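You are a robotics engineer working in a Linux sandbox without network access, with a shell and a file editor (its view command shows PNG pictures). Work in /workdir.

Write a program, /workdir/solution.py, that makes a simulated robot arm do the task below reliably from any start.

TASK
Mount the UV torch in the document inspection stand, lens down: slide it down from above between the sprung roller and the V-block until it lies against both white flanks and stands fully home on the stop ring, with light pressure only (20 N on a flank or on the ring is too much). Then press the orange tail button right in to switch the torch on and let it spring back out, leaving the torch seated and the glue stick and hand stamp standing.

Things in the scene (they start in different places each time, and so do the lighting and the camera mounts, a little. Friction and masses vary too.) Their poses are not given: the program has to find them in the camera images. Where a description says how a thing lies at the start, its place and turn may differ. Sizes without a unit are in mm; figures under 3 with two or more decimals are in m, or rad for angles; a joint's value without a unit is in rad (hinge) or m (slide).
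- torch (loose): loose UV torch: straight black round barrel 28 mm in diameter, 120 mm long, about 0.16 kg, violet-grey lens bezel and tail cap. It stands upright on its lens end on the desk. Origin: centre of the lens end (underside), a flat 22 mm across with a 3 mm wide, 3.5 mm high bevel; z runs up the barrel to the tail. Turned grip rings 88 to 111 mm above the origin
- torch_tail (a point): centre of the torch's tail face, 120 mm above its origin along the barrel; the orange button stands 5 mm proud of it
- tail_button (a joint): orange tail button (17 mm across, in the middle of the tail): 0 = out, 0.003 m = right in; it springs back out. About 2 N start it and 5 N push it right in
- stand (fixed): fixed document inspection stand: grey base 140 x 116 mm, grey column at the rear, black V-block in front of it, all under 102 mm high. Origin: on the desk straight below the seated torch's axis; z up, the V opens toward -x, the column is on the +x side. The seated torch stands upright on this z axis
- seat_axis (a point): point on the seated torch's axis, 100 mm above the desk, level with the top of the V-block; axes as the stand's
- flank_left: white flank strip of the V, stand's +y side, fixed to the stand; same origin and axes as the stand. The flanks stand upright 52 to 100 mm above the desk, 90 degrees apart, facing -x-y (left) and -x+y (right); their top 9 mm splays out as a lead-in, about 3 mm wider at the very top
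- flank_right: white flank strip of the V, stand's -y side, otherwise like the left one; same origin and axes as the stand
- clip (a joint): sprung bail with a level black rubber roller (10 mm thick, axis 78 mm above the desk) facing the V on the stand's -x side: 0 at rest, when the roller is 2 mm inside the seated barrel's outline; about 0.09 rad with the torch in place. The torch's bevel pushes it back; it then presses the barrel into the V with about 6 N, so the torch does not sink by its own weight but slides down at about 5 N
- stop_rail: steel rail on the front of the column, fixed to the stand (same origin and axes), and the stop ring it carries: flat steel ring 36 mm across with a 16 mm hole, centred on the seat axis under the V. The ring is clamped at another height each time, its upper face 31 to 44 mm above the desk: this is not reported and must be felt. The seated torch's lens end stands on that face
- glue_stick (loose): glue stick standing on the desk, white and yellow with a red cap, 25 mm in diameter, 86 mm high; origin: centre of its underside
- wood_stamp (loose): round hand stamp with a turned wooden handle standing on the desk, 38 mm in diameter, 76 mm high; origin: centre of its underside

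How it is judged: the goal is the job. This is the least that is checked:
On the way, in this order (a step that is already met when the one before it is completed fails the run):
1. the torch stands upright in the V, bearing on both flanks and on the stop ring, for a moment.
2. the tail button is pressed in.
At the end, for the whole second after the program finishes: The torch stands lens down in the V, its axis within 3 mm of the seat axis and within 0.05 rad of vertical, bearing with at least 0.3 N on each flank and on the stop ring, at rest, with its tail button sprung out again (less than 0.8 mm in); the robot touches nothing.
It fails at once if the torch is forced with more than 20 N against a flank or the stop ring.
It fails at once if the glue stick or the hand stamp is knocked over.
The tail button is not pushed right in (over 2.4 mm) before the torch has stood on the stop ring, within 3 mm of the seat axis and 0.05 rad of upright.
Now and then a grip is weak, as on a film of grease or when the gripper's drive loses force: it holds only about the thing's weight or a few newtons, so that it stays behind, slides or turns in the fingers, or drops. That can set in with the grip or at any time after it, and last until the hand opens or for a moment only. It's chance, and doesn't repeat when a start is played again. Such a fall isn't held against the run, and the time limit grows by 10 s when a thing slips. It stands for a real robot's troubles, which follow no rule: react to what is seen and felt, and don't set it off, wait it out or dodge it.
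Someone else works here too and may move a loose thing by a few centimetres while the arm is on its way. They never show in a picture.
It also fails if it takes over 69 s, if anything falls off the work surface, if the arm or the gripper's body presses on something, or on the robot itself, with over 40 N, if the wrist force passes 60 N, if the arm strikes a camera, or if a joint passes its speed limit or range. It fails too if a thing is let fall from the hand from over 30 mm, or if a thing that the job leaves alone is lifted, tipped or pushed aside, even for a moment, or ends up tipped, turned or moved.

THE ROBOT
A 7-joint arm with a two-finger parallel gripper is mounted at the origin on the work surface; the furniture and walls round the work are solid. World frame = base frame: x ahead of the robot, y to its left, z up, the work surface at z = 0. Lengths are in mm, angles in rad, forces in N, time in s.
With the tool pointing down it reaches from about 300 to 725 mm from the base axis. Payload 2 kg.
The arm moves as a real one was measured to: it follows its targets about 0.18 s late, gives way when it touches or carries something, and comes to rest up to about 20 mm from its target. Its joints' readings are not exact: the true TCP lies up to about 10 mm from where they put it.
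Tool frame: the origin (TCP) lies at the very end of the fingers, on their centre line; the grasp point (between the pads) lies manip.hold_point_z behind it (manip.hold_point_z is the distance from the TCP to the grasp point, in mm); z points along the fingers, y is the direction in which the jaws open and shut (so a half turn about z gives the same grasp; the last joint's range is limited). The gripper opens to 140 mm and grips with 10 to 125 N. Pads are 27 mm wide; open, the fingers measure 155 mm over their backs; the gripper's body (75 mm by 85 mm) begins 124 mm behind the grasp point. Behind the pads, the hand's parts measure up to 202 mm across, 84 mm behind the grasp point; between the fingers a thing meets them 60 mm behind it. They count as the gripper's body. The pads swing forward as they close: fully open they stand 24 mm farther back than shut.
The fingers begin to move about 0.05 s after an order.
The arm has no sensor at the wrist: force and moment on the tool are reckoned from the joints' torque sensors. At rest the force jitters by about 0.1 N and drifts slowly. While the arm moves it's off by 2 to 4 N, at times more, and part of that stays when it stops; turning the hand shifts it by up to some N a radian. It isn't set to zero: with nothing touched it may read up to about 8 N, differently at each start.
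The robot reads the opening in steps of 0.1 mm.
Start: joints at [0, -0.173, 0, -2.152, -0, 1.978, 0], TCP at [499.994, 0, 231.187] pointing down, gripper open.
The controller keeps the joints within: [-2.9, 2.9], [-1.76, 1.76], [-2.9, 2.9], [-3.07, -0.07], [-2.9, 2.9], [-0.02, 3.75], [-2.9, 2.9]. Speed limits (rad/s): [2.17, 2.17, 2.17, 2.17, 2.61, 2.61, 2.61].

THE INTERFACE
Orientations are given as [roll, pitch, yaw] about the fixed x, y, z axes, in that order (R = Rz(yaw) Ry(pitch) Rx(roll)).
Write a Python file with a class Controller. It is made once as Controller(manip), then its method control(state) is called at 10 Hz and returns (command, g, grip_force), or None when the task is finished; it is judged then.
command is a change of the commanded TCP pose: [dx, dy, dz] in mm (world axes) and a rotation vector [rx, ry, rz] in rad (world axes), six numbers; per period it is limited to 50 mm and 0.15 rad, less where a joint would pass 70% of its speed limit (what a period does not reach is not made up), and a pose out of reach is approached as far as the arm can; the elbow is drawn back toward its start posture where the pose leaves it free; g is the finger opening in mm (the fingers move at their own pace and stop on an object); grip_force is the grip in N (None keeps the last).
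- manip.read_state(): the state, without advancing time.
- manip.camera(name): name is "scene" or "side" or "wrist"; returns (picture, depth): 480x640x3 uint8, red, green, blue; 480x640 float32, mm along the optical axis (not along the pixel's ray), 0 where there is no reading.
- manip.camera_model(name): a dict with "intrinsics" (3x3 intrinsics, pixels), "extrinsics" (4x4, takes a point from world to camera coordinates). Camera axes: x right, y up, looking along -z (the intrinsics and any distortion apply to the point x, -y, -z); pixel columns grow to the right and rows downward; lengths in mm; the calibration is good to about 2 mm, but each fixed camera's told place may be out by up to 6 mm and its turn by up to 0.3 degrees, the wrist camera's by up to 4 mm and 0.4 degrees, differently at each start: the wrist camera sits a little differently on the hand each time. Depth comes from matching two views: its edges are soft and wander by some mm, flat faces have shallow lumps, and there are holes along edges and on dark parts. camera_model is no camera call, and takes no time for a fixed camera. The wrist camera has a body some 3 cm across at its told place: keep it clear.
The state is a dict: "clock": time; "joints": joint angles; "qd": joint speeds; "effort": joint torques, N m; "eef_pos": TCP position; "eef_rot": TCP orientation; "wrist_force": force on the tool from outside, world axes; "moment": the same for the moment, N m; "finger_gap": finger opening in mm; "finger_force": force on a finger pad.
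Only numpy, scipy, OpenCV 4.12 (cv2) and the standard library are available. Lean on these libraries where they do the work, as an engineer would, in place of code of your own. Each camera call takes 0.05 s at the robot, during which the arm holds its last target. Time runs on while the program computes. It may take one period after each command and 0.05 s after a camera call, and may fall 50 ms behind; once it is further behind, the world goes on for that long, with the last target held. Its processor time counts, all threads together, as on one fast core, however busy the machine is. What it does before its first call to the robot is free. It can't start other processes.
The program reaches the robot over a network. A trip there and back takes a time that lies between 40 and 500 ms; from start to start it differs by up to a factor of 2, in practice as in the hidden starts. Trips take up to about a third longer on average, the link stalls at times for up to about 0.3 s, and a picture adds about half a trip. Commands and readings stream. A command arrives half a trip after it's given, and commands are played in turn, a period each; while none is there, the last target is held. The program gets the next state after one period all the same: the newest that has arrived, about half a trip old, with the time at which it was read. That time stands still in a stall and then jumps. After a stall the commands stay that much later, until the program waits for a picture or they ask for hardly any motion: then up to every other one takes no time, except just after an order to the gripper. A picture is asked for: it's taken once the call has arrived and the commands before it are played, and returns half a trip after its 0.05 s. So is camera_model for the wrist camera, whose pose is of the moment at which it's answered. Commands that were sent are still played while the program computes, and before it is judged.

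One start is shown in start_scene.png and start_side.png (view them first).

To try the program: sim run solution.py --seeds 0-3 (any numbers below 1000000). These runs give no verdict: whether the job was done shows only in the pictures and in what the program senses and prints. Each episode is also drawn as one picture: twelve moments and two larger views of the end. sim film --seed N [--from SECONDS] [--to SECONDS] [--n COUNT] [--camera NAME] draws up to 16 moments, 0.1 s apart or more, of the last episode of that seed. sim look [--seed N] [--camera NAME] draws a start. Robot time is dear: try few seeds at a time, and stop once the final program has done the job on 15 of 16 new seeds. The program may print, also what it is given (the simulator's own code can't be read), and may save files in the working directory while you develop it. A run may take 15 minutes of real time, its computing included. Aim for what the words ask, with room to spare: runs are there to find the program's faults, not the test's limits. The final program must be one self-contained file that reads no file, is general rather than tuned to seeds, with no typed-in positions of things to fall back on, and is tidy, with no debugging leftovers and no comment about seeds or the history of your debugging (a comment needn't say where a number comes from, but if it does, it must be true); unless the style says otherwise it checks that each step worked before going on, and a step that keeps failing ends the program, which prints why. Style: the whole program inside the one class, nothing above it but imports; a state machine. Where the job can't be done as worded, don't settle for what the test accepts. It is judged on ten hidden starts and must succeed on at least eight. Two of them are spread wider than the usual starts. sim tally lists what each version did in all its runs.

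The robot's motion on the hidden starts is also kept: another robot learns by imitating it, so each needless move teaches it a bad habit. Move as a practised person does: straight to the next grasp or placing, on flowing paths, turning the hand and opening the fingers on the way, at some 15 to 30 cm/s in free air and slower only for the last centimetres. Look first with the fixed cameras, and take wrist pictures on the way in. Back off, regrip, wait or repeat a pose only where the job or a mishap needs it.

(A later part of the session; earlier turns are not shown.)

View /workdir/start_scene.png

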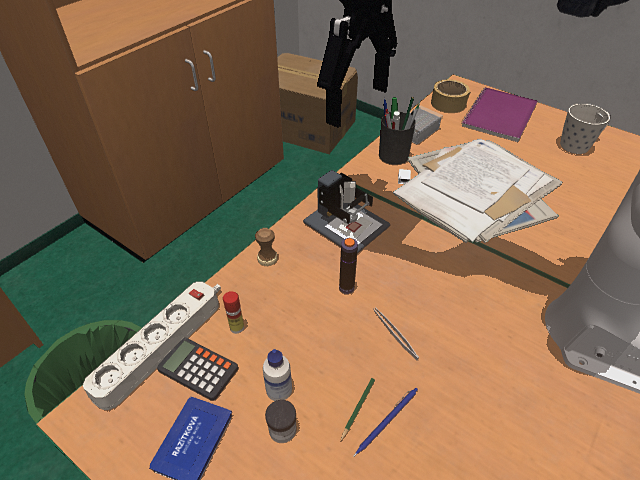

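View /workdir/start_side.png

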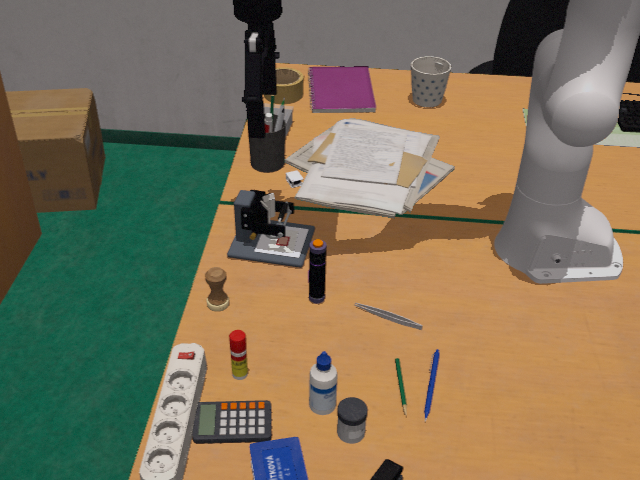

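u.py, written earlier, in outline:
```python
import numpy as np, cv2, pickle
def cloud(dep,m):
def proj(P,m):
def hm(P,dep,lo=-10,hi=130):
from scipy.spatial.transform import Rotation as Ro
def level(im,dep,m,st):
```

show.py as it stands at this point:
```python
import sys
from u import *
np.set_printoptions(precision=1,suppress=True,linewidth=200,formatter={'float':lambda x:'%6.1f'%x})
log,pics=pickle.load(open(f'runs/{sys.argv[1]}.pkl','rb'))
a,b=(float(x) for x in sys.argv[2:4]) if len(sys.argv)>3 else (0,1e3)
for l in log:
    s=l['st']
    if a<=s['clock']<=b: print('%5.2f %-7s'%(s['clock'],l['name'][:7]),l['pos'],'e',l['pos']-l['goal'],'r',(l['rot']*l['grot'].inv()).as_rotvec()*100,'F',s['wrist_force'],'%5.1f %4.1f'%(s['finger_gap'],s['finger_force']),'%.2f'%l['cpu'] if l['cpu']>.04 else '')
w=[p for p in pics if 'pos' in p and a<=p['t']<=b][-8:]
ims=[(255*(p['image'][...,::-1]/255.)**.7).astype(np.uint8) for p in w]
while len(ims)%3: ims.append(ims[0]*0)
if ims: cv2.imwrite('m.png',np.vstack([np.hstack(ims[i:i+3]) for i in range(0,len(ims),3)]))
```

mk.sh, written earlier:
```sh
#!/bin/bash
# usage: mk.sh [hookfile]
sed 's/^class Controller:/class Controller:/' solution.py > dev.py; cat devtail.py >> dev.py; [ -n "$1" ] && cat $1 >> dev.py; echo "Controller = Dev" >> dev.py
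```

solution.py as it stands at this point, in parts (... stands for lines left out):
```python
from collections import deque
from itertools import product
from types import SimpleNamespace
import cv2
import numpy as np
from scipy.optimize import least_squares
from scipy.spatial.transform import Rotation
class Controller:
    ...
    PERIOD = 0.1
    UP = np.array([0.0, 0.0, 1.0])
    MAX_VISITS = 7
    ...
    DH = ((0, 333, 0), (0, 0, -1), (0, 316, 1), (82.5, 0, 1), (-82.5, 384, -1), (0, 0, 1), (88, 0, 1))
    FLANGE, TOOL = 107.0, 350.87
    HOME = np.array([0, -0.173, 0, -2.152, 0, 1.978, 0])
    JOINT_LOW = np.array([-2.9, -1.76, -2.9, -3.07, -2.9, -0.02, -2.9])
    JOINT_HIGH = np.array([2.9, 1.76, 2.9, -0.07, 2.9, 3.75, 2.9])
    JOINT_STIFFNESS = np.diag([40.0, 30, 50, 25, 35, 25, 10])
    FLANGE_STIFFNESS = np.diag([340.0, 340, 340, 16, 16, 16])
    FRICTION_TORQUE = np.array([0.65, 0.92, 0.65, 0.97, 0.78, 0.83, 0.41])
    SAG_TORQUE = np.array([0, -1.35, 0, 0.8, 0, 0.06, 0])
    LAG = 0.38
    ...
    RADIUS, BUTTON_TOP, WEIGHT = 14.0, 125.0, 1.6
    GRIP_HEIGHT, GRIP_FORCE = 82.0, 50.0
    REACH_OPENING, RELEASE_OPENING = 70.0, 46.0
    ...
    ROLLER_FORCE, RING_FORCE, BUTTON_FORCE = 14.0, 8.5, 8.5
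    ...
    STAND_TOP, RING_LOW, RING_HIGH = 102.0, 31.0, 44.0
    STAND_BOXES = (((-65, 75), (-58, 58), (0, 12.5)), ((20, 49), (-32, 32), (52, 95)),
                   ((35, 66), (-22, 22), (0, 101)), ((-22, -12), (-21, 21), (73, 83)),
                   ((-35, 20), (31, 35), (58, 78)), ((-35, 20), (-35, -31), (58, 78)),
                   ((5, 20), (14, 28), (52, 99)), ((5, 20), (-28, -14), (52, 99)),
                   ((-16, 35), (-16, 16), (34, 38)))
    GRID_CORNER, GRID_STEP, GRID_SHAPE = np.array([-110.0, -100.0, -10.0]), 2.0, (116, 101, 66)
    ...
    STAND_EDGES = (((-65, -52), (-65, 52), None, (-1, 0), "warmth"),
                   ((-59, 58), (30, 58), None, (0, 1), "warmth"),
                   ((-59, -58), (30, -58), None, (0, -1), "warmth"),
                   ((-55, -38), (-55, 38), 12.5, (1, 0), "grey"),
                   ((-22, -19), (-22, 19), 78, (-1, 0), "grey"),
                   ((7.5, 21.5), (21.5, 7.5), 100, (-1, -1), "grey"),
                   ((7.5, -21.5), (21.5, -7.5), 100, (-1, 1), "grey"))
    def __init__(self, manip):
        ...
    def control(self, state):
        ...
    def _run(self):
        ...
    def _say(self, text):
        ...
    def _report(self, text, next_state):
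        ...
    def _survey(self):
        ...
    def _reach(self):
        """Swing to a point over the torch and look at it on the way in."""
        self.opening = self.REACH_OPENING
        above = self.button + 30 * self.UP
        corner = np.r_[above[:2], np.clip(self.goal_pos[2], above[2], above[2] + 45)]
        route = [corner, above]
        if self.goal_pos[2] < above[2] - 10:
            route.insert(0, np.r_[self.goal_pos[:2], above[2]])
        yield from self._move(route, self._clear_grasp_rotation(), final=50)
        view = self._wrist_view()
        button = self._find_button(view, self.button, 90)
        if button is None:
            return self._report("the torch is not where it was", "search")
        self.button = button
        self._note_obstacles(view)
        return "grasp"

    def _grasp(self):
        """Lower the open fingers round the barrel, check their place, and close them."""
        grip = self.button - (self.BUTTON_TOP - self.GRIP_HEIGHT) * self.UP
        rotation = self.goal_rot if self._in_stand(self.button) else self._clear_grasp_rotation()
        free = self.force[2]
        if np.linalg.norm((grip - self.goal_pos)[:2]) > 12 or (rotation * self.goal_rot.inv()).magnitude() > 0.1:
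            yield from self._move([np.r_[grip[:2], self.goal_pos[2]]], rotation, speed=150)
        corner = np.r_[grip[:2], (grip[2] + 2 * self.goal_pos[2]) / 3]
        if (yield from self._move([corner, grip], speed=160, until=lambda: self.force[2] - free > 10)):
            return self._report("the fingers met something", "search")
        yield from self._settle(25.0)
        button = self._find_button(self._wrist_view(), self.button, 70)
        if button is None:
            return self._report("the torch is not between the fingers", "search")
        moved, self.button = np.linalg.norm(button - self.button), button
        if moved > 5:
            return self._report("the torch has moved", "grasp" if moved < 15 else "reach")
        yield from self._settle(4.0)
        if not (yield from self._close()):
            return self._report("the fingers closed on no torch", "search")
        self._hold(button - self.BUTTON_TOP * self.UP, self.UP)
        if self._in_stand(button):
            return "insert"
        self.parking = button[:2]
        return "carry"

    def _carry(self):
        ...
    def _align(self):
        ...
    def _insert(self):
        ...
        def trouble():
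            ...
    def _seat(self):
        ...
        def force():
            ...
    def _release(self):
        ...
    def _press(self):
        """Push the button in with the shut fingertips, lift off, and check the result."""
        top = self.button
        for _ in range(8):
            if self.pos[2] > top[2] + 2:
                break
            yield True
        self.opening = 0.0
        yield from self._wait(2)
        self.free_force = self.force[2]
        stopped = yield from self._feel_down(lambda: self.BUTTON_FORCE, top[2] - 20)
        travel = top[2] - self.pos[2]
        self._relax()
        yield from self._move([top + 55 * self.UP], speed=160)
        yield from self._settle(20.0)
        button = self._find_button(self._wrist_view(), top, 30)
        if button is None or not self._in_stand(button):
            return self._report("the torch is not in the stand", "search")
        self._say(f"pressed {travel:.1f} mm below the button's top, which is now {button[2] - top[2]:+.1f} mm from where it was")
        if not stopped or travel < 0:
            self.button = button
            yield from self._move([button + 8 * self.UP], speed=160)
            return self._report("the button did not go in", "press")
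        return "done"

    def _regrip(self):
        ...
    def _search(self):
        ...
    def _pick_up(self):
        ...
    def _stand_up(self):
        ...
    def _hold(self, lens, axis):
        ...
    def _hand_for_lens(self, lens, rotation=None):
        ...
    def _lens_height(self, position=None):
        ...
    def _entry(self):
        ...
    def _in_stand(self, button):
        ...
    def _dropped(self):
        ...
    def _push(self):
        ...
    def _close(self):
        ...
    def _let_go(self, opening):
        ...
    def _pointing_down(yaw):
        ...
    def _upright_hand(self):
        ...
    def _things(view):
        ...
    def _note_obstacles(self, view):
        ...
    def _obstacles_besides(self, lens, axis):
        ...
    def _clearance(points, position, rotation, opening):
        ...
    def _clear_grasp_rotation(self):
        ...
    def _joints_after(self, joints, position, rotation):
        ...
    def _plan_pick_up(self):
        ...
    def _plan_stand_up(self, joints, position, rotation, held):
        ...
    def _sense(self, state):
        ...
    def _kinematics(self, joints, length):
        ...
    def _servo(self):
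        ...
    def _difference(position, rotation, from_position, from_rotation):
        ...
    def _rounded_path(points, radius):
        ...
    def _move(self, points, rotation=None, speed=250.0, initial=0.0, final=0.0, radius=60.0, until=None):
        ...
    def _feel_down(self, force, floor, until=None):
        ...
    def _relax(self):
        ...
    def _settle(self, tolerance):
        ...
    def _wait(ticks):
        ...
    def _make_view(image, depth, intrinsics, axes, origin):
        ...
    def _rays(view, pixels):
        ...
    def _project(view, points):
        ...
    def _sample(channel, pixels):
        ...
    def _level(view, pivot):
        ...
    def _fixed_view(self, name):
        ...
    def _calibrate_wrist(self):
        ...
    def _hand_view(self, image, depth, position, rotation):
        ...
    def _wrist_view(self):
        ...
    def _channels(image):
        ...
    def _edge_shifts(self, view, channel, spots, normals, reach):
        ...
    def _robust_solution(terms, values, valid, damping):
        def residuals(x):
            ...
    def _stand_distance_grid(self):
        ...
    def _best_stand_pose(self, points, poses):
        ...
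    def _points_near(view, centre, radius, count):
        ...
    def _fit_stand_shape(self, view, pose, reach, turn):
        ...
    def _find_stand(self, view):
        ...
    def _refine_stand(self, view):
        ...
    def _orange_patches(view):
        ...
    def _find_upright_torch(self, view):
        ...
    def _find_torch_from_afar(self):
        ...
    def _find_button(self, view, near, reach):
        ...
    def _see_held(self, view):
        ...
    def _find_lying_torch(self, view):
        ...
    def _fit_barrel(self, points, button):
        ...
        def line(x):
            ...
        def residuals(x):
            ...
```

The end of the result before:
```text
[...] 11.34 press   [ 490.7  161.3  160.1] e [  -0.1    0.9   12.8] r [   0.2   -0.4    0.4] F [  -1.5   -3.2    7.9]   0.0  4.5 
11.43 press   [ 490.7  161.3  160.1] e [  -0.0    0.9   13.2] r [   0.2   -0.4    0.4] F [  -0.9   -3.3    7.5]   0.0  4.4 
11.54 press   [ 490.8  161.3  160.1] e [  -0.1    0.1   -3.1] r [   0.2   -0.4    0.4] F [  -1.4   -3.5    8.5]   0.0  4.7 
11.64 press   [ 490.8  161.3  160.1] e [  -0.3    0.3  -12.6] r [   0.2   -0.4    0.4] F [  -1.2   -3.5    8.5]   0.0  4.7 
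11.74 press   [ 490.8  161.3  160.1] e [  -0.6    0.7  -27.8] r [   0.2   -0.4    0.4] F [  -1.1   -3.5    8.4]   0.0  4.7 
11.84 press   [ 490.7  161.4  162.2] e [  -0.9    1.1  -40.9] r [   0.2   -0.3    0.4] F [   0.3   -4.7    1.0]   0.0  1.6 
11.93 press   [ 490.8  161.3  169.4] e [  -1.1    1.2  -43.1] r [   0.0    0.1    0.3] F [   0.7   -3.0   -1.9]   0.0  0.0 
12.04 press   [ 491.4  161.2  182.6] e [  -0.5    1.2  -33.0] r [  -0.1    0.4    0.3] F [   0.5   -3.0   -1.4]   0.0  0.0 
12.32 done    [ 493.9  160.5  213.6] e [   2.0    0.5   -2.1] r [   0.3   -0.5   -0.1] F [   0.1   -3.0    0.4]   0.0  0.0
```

```bash
cd /workdir; python3 - <<'E'
s=open('solution.py').read()
s=s.replace("self._clear_grasp_rotation(), final=50)","self._clear_grasp_rotation(), final=100)")
s=s.replace("""        if np.linalg.norm((grip - self.goal_pos)[:2]) > 12 or (rotation * self.goal_rot.inv()).magnitude() > 0.1:
""","""        if np.linalg.norm((grip - self.goal_pos)[:2]) > 15 or (rotation * self.goal_rot.inv()).magnitude() > 0.1:
""")
s=s.replace("""        if (yield from self._move([corner, grip], speed=160, until=lambda: self.force[2] - free > 10)):""","""        if (yield from self._move([corner, grip], speed=160, initial=np.linalg.norm(self.stride[:3]) / self.PERIOD,
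                                  until=lambda: self.force[2] - free > 10)):""")
s=s.replace("""        self._say(f"pressed {travel:.1f} mm below the button's top, which is now {button[2] - top[2]:+.1f} mm from where it was")
        if not stopped or travel < 0:
            self.button = button
            yield from self._move([button + 8 * self.UP], speed=160)
            return self._report("the button did not go in", "press")
        return "done"
""","""        if not stopped or travel < -2 or button[2] < top[2] - 2:
            yield from self._move([top + 8 * self.UP], speed=160)
            return self._report("the button did not go in and out", "press")
        return self._report(f"the button took {peak:.1f} N and is out again", "done")
""").replace("        travel = top[2] - self.pos[2]\n","        travel, peak = top[2] - self.pos[2], self._push()\n")
open('solution.py','w').write(s)
E
cat > h_drop.py <<'E'
def hook(s,out):
    if s.t0 is None and s.name=='carry' and s.pos[2]>150: s.t0=s.state['clock']
    if s.t0 is not None and s.state['clock']<s.t0+.35: return out[0],30.5,10
    return out
Dev.hook=hook
E
./mk.sh h_drop.py; sim run dev.py --seeds 5-7
```

```text
seed 5: ran (19.94 s, 0.07 s of it while the program computed)
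  peaks (forces smoothed over 0.04 s; joint_speed as a share of its limit): {'wrist_N': 11.14, 'joint_speed': 0.22}
  printed:
      0.0 s  survey
      0.6 s  reach
      2.5 s  grasp
      3.9 s  carry
      5.4 s  the torch slipped out of the fingers
      5.4 s  search
      6.1 s  reach
      7.5 s  grasp
      8.8 s  carry
     10.7 s  align
     11.2 s  insert
     12.9 s  seat
     14.8 s  the ring is 29.1 mm above the desk
     14.8 s  release
     16.1 s  press
     18.6 s  the button took 10.9 N and is out again
     18.6 s  done
    saved 6
seed 6: ran (20.35 s, 0.06 s of it while the program computed)
  peaks (forces smoothed over 0.04 s; joint_speed as a share of its limit): {'wrist_N': 12.8, 'joint_speed': 0.38}
  printed:
      0.0 s  survey
      0.4 s  reach
      2.7 s  grasp
      3.9 s  the torch has moved
      3.9 s  grasp
      5.4 s  carry
      6.7 s  the torch slipped out of the fingers
      6.7 s  search
      7.2 s  reach
      8.3 s  grasp
      9.3 s  carry
     11.7 s  align
     11.9 s  insert
     13.7 s  seat
     14.9 s  the ring is 43.0 mm above the desk
     14.9 s  release
     16.4 s  press
     19.0 s  the button took 12.0 N and is out again
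     19.0 s  done
    saved 5
seed 7: ran (20.7 s, 0.06 s of it while the program computed)
  peaks (forces smoothed over 0.04 s; joint_speed as a share of its limit): {'wrist_N': 10.31, 'joint_speed': 0.22}
  printed:
      0.0 s  survey
      0.6 s  reach
      2.6 s  grasp
      3.6 s  the torch has moved
      3.6 s  grasp
      4.4 s  carry
      5.9 s  the torch slipped out of the fingers
      5.9 s  search
      6.7 s  reach
      8.0 s  grasp
      9.3 s  carry
     11.4 s  align
     12.1 s  insert
     13.9 s  seat
     15.6 s  the ring is 35.1 mm above the desk
     15.6 s  release
     17.0 s  press
     19.3 s  the button took 11.1 N and is out again
     19.3 s  done
    saved 7
seed 5 drawn, picture: /workdir/pics/film_13_5.png
seed 6 drawn, picture: /workdir/pics/film_13_6.png
seed 7 drawn, picture: /workdir/pics/film_13_7.png
3 run
```

```bash
cd /workdir; cat > t2.py <<'E'
import sys
from u import *
from solution import Controller as C
np.set_printoptions(precision=1,suppress=True,linewidth=190);c=C(None)
for n in sys.argv[1:]:
  log,pics=pickle.load(open(f'runs/{n}.pkl','rb'));print('run',n)
  for p in pics:
    if 'pos' not in p: continue
    v=C._make_view(p['image'],p['depth'],p['K'],p['axes'],p['origin']);b=c._find_button(v,np.zeros(3),1e4)
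    print(' %.2f %-7s'%(p['t'],p['name']),'h %5.1f'%p['h'],p['pos'],'btn',b,None if b is None else p['rot'].inv().apply(b-p['pos']),'prev',p['button'],p['stand'][:2],'' if p['held'] is None else (p['held'].lens,round(p['held'].axis[0],3)))
E
python3 t2.py 3 4 5 6 7; python3 show.py 5 1.8 5.5
```

```text
run 3
 0.57 survey  h   4.8 [499.8   0.  224.5] btn [572.3  76.6 124. ] [ 74.7 -75.  100.1] prev [563.8  86.4 125. ] [439.4 -10.3] 
 1.82 reach   h   0.9 [560.8  76.  167.3] btn [558.8 100.3 124. ] [ -2.  -24.7  43.1] prev [567.1  81.4 125. ] [442.7 -15.3] 
 3.26 grasp   h   3.3 [558.8  98.7  83. ] btn [559.8 102.6 124.3] [  0.8  -3.8 -41.4] prev [558.8 100.3 124. ] [442.7 -15.3] 
 5.81 align   h   1.0 [449.7 -11.1 215.9] btn [450.2 -11.7 258.7] [  0.7  -0.1 -42.8] prev [559.8 102.6 124.3] [442.7 -15.3] (array([-0.5, -0. , 81.7]), np.float64(-0.001))
 7.58 insert  h  -0.2 [442.7 -16.3 145.4] btn [443.6 -16.1 188.2] [  0.7  -0.  -42.9] prev [559.8 102.6 124.3] [444.  -14.2] (array([ 1.4, -0.1, 82.2]), np.float64(-0.005))
 10.63 release h  -4.3 [445.6 -14.3 157.9] btn [441.9 -14.9 156.2] [-3.7  0.6  1.8] prev [559.8 102.6 124.3] [444.  -14.2] (array([ 0.9, -0. , 82.1]), np.float64(-0.001))
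 13.15 press   h  -5.6 [443.8 -13.7 209.9] btn [439.8 -15.6 156.6] [-4.1  2.2 53.2] prev [441.9 -14.9 156.2] [444.  -14.2] (array([ 0.9, -0. , 82.1]), np.float64(-0.001))
run 4
 0.54 survey  h   2.9 [499.8  -0.  226.5] btn None None prev [511.  299.4 125. ] [439.3   2.1] 
 2.43 reach   h  -1.9 [521.5 282.9 167.5] btn [540.1 284.2 124.8] [18.6 -1.9 42.7] prev [523.2 288.3 125. ] [451.6  -9. ] 
 3.70 grasp   h   0.9 [542.3 281.2  88.1] btn [540.5 284.7 124.8] [ -2.6  -2.5 -36.8] prev [540.1 284.2 124.8] [451.6  -9. ] 
 7.33 align   h   2.7 [452.8  -5.3 211.6] btn [453.1  -6.4 256.8] [  0.7   0.1 -45.2] prev [540.5 284.7 124.8] [451.6  -9. ] (array([ 1.4,  0. , 80.3]), np.float64(-0.005))
 9.00 insert  h  -0.5 [451.8  -7.8 142.8] btn [452.9  -8.4 188. ] [  0.7   0.2 -45.2] prev [540.5 284.7 124.8] [453.5  -8. ] (array([ 2.8,  0.1, 79.8]), np.float64(-0.017))
 11.86 release h  -5.2 [454.8  -8.6 165. ] btn [451.1  -9.1 163.6] [-3.5  1.5  1.4] prev [540.5 284.7 124.8] [453.5  -8. ] (array([ 2.8,  0.2, 79.8]), np.float64(-0.017))
 14.14 press   h  -1.6 [452.9  -7.1 211.7] btn [448.   -8.9 164.4] [-3.5  3.2 47.4] prev [451.1  -9.1 163.6] [453.5  -8. ] (array([ 2.8,  0.2, 79.8]), np.float64(-0.017))
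run 5
 0.41 survey  h   3.6 [499.8   0.  225.7] btn None None prev [370.  344.1 125. ] [487.9  80.8] 
 2.70 reach   h   3.5 [376.6 323.7 171.8] btn [379.7 336.  124.6] [  3.2 -12.5  47.2] prev [375.7 335.5 125. ] [493.7  72.2] 
 3.93 grasp   h   0.3 [379.5 335.6  90.7] btn [376.5 344.5 124.6] [  0.1  -8.9 -34. ] prev [379.7 336.  124.6] [493.7  72.2] 
 5.11 grasp   h  -0.3 [373.8 345.5  82.7] btn [376.4 345.3 124.3] [  1.6   2.  -41.7] prev [376.5 344.5 124.6] [493.7  72.2] 
 7.25 search  h  -0.4 [417.  253.  235.3] btn [380.  337.2 124.6] [ 42.1 -80.4 111.7] prev [376.4 345.3 124.3] [493.7  72.2] 
 8.30 reach   h  -2.1 [381.4 332.9 173.9] btn [380.3 341.2 124.6] [ 7.2 -4.3 49.2] prev [380.  337.2 124.6] [493.7  72.2] 
 9.05 grasp   h  -1.1 [379.4 340.2  90.1] btn [379.9 341.3 124.4] [  1.1   0.1 -34.3] prev [380.3 341.2 124.6] [493.7  72.2] 
 11.92 align   h   0.7 [486.6  72.7 211.3] btn [486.7  72.8 253.3] [  0.9  -0.1 -42. ] prev [379.9 341.3 124.4] [493.7  72.2] (array([ 0.5,  0. , 82.4]), np.float64(-0.004))
 13.70 insert  h   1.1 [493.   74.5 147.4] btn [493.2  75.5 189.4] [  0.8  -0.1 -42.1] prev [379.9 341.3 124.4] [492.3  75.3] (array([ 1.9, -0.1, 83. ]), np.float64(-0.008))
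 16.43 release h -10.9 [493.7  77.1 169.1] btn [492.4  74.6 168.5] [-2.8 -0.3  0.6] prev [379.9 341.3 124.4] [492.3  75.3] (array([ 1.8, -0.1, 82.9]), np.float64(-0.008))
 19.02 press   h  -5.7 [492.9  75.9 221.4] btn [491.9  72.2 169. ] [-3.7  0.4 52.4] prev [492.4  74.6 168.5] [492.3  75.3] (array([ 1.8, -0.1, 82.9]), np.float64(-0.008))
run 6
 0.63 survey  h   5.3 [499.8  -0.  224.1] btn None None prev [510.3 262.3 125. ] [448.6  88.2] 
 2.53 reach   h  -2.3 [513.8 249.1 171.9] btn [514.  261.1 123.9] [  0.2 -13.   47.8] prev [514.5 257.8 125. ] [452.8  83.7] 
 3.47 grasp   h   2.3 [514.1 260.2  83. ] btn [514.3 263.2 124.2] [  0.2  -2.8 -41.2] prev [514.  261.1 123.9] [452.8  83.7] 
 6.14 search  h  -1.9 [470.2 127.2 239. ] btn [512.3 255.7 124.2] [  41.8 -127.   116.4] prev [514.3 263.2 124.2] [452.8  83.7] 
 7.49 reach   h  -1.9 [507.7 248.3 172.6] btn [513.7 255.  123.9] [ 6.1 -6.6 48.7] prev [512.3 255.7 124.2] [452.8  83.7] 
 8.43 grasp   h   2.6 [513.  255.2  82.2] btn [512.  256.6 124.2] [ -1.1  -1.1 -42. ] prev [513.7 255.  123.9] [452.8  83.7] 
 11.19 align   h   1.5 [458.1  86.8 213.6] btn [456.4  86.2 257. ] [ -1.6   0.1 -43.4] prev [512.  256.6 124.2] [452.8  83.7] (array([-3. , -0. , 81.3]), np.float64(0.001))
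 12.94 insert  h  -0.6 [454.1  85.7 146.2] btn [452.2  85.8 189.6] [ -1.6   0.1 -43.4] prev [512.  256.6 124.2] [453.4  85.8] (array([-1.7,  0.1, 81.6]), np.float64(0.001))
 16.12 release h  -7.9 [456.4  86.2 156. ] btn [451.5  86.  155.8] [-4.9  0.3  0.2] prev [512.  256.6 124.2] [453.4  85.8] (array([-1.7,  0.1, 81.6]), np.float64(0.001))
 18.58 press   h  -2.7 [453.4  87.1 209.5] btn [449.5  85.5 156.4] [-4.2  1.6 53.1] prev [451.5  86.  155.8] [453.4  85.8] (array([-1.7,  0.1, 81.6]), np.float64(0.001))
run 7
 0.57 survey  h   2.0 [499.8  -0.  227.3] btn None None prev [492.5 295.9 125. ] [460.5  57.8] 
 2.62 reach   h   0.6 [504.3 276.4 172. ] btn [508.3 288.9 124.7] [  3.9 -13.4  47.1] prev [505.9 288.7 125. ] [474.   50.6] 
 3.57 grasp   h   3.6 [509.6 285.7  82.4] btn [508.3 294.3 125.1] [ -1.4  -8.4 -42.7] prev [508.3 288.9 124.7] [474.   50.6] 
 4.00 grasp   h   0.7 [508.3 291.1  81.2] btn [508.4 296.  125. ] [  0.   -4.6 -43.8] prev [508.3 294.3 125.1] [474.   50.6] 
 6.65 search  h  -1.3 [490.8 146.4 238.4] btn [510.3 280.1 125. ] [  19.5 -132.3  115.1] prev [508.4 296.  125. ] [474.   50.6] 
 7.99 reach   h  -0.1 [506.9 272.1 172.2] btn [508.1 285.3 125.1] [  1.3 -13.4  47.1] prev [510.3 280.1 125. ] [474.   50.6] 
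 8.93 grasp   h   3.5 [507.1 286.   82.5] btn [508.9 289.  125.2] [  1.7  -2.8 -42.7] prev [508.1 285.3 125.1] [474.   50.6] 
 12.09 align   h   2.2 [475.6  51.5 211.9] btn [476.   50.7 255.8] [  0.6   0.1 -43.9] prev [508.9 289.  125.2] [474.   50.6] (array([ 0.1, -0. , 81.5]), np.float64(0.0))
 13.87 insert  h  -0.2 [474.3  52.9 145.1] btn [474.9  53.  189.1] [  0.6   0.2 -44. ] prev [508.9 289.  125.2] [474.9  51.5] (array([ 2.1,  0.1, 81.1]), np.float64(-0.012))
 16.97 release h  -5.8 [476.6  50.7 161.3] btn [473.3  52.4 160.1] [-3.2 -1.7  1.3] prev [508.9 289.  125.2] [474.9  51.5] (array([ 1.5,  0.2, 81. ]), np.float64(-0.008))
 19.33 press   h  -2.9 [475.   54.6 213.5] btn [471.3  51.1 160.3] [-3.4  3.5 53.2] prev [473.3  52.4 160.1] [474.9  51.5] (array([ 1.5,  0.2, 81. ]), np.float64(-0.008))
 1.81 reach   [ 428.0  196.4  211.6] e [  36.9  -97.5    9.3] r [  -0.3   -0.6    0.7] F [  -1.4    3.2    0.2]  70.0  0.0 
 1.91 reach   [ 417.7  219.4  210.9] e [  32.2  -89.8   13.4] r [  -0.4   -1.0    0.8] F [  -0.9    3.5    0.4]  70.0  0.0 
 2.00 reach   [ 408.3  239.0  210.5] e [  27.2  -82.0   20.3] r [  -0.5   -1.5    0.7] F [  -0.7    2.0   -0.3]  70.0  0.0 
 2.11 reach   [ 397.4  260.8  208.7] e [  19.4  -68.6   28.5] r [  -0.5   -2.1    0.7] F [  -1.4    4.4    0.1]  70.0  0.0 
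 2.21 reach   [ 388.8  279.3  205.6] e [  12.6  -55.0   38.1] r [  -0.4   -2.2    0.7] F [  -2.6    3.5   -0.1]  70.0  0.0 
 2.30 reach   [ 384.1  294.7  201.8] e [   8.3  -40.8   46.8] r [  -0.0   -2.0    0.7] F [  -1.3    3.5    0.8]  70.0  0.0 
 2.70 grasp   [ 374.3  333.3  162.5] e [  -2.0   -2.2    7.5] r [  -0.4    0.6   -4.2] F [  -1.2    4.4    2.0]  70.0  0.0 
 2.79 grasp   [ 375.2  333.6  153.3] e [  -2.5   -2.2   -1.7] r [  -1.2    0.6  -14.4] F [  -1.5    2.6   -0.9]  70.0  0.0 
 2.90 grasp   [ 375.9  333.3  147.9] e [  -3.3   -2.7   -7.1] r [  -1.6    0.8  -24.5] F [  -0.5    2.8   -0.2]  70.0  0.0 
 3.00 grasp   [ 377.8  333.4  148.8] e [  -1.9   -2.6   -6.2] r [  -1.2    0.5  -25.2] F [  -0.5    2.8    0.8]  70.0  0.0 
 3.10 grasp   [ 380.2  334.0  149.8] e [   0.5   -2.0   -1.5] r [  -0.6    0.2  -16.6] F [  -1.9    2.9    0.6]  70.0  0.0 
 3.19 grasp   [ 381.3  334.2  150.3] e [   1.6   -1.8    9.0] r [  -0.2    0.1   -8.2] F [  -1.2    3.2    0.4]  70.0  0.0 
 3.29 grasp   [ 381.4  334.6  150.5] e [   1.6   -1.4   24.7] r [  -0.1    0.1   -2.7] F [  -0.8    2.2   -0.0]  70.0  0.0 
 3.39 grasp   [ 380.8  336.5  149.3] e [   1.1    0.5   39.9] r [   0.3   -0.1   -1.7] F [  -1.0    2.5    0.9]  70.0  0.0 
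 3.50 grasp   [ 380.7  337.8  141.9] e [   0.9    1.8   47.7] r [   0.3   -0.9   -0.6] F [  -1.0    3.4    2.4]  70.0  0.0 
 3.58 grasp   [ 380.4  338.0  131.1] e [   0.7    2.0   46.4] r [   0.2   -1.2    0.1] F [  -2.5    3.5    1.2]  70.0  0.0 
 3.70 grasp   [ 379.6  337.2  112.8] e [  -0.1    1.2   31.2] r [   0.0   -1.1    0.5] F [  -3.0    4.1   -0.0]  70.0  0.0 
 3.93 grasp   [ 379.5  335.0   85.6] e [  -0.1   -1.5    4.0] r [  -1.2   -0.8   -1.5] F [  -1.8    4.9   -1.2]  70.0  0.0 
 4.05 grasp   [ 380.1  334.4   82.4] e [   0.8   -2.6    0.8] r [  -1.2   -0.6   -7.2] F [  -1.7    4.3   -0.3]  70.0  0.0 
 4.15 grasp   [ 380.5  334.4   82.4] e [   1.5   -3.6    0.9] r [  -1.2   -0.7  -15.2] F [  -1.9    3.8    0.3]  70.0  0.0 
 4.25 grasp   [ 381.1  334.8   82.6] e [   2.6   -4.6    1.0] r [  -0.8   -0.7  -22.3] F [  -1.6    3.8    0.2]  70.0  0.0 
 4.34 grasp   [ 380.8  335.6   82.5] e [   3.1   -5.5    0.9] r [  -0.2   -0.2  -27.9] F [  -2.2    3.4    0.4]  70.0  0.0 
 4.44 grasp   [ 380.5  336.2   82.3] e [   3.3   -6.4    0.7] r [   0.1    0.1  -30.3] F [  -2.3    1.8    0.3]  70.0  0.0 
 4.54 grasp   [ 379.5  337.6   82.3] e [   2.6   -6.0    0.7] r [   0.3    0.2  -29.8] F [  -2.0    2.5    1.4]  70.0  0.0 
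 4.64 grasp   [ 377.7  339.8   82.4] e [   1.0   -4.2    0.8] r [   0.4    0.2  -26.0] F [  -3.3    2.9   -0.4]  70.0  0.0 
 4.74 grasp   [ 375.8  342.2   82.4] e [  -0.8   -2.3    0.8] r [   0.4    0.2  -18.8] F [  -3.4    3.2   -0.0]  70.0  0.0 
 4.84 grasp   [ 374.4  343.8   82.4] e [  -2.1   -0.6    0.8] r [   0.5    0.2  -10.6] F [  -2.9    4.2   -0.3]  70.0  0.0 
 5.11 grasp   [ 373.9  346.1   82.3] e [  -2.6    1.6    0.7] r [   0.4    0.2   -1.0] F [  -4.4    2.4    0.2]  70.0  0.0 
 5.20 grasp   [ 374.5  347.3   82.5] e [  -2.0    2.9    0.9] r [   0.5    0.1   -0.9] F [  -4.3    2.2    0.1]  70.0  0.0 
 5.30 grasp   [ 374.9  348.2   82.4] e [  -1.7    3.7    0.8] r [   0.6    0.1   -0.8] F [  -4.8    2.3    0.1]  51.8  0.0 
 5.41 carry   [ 375.6  348.0   82.4] e [  -1.0    3.6   -2.4] r [   0.4   -0.0   -0.6] F [  -6.2    2.7    9.1]  26.0 49.7
```

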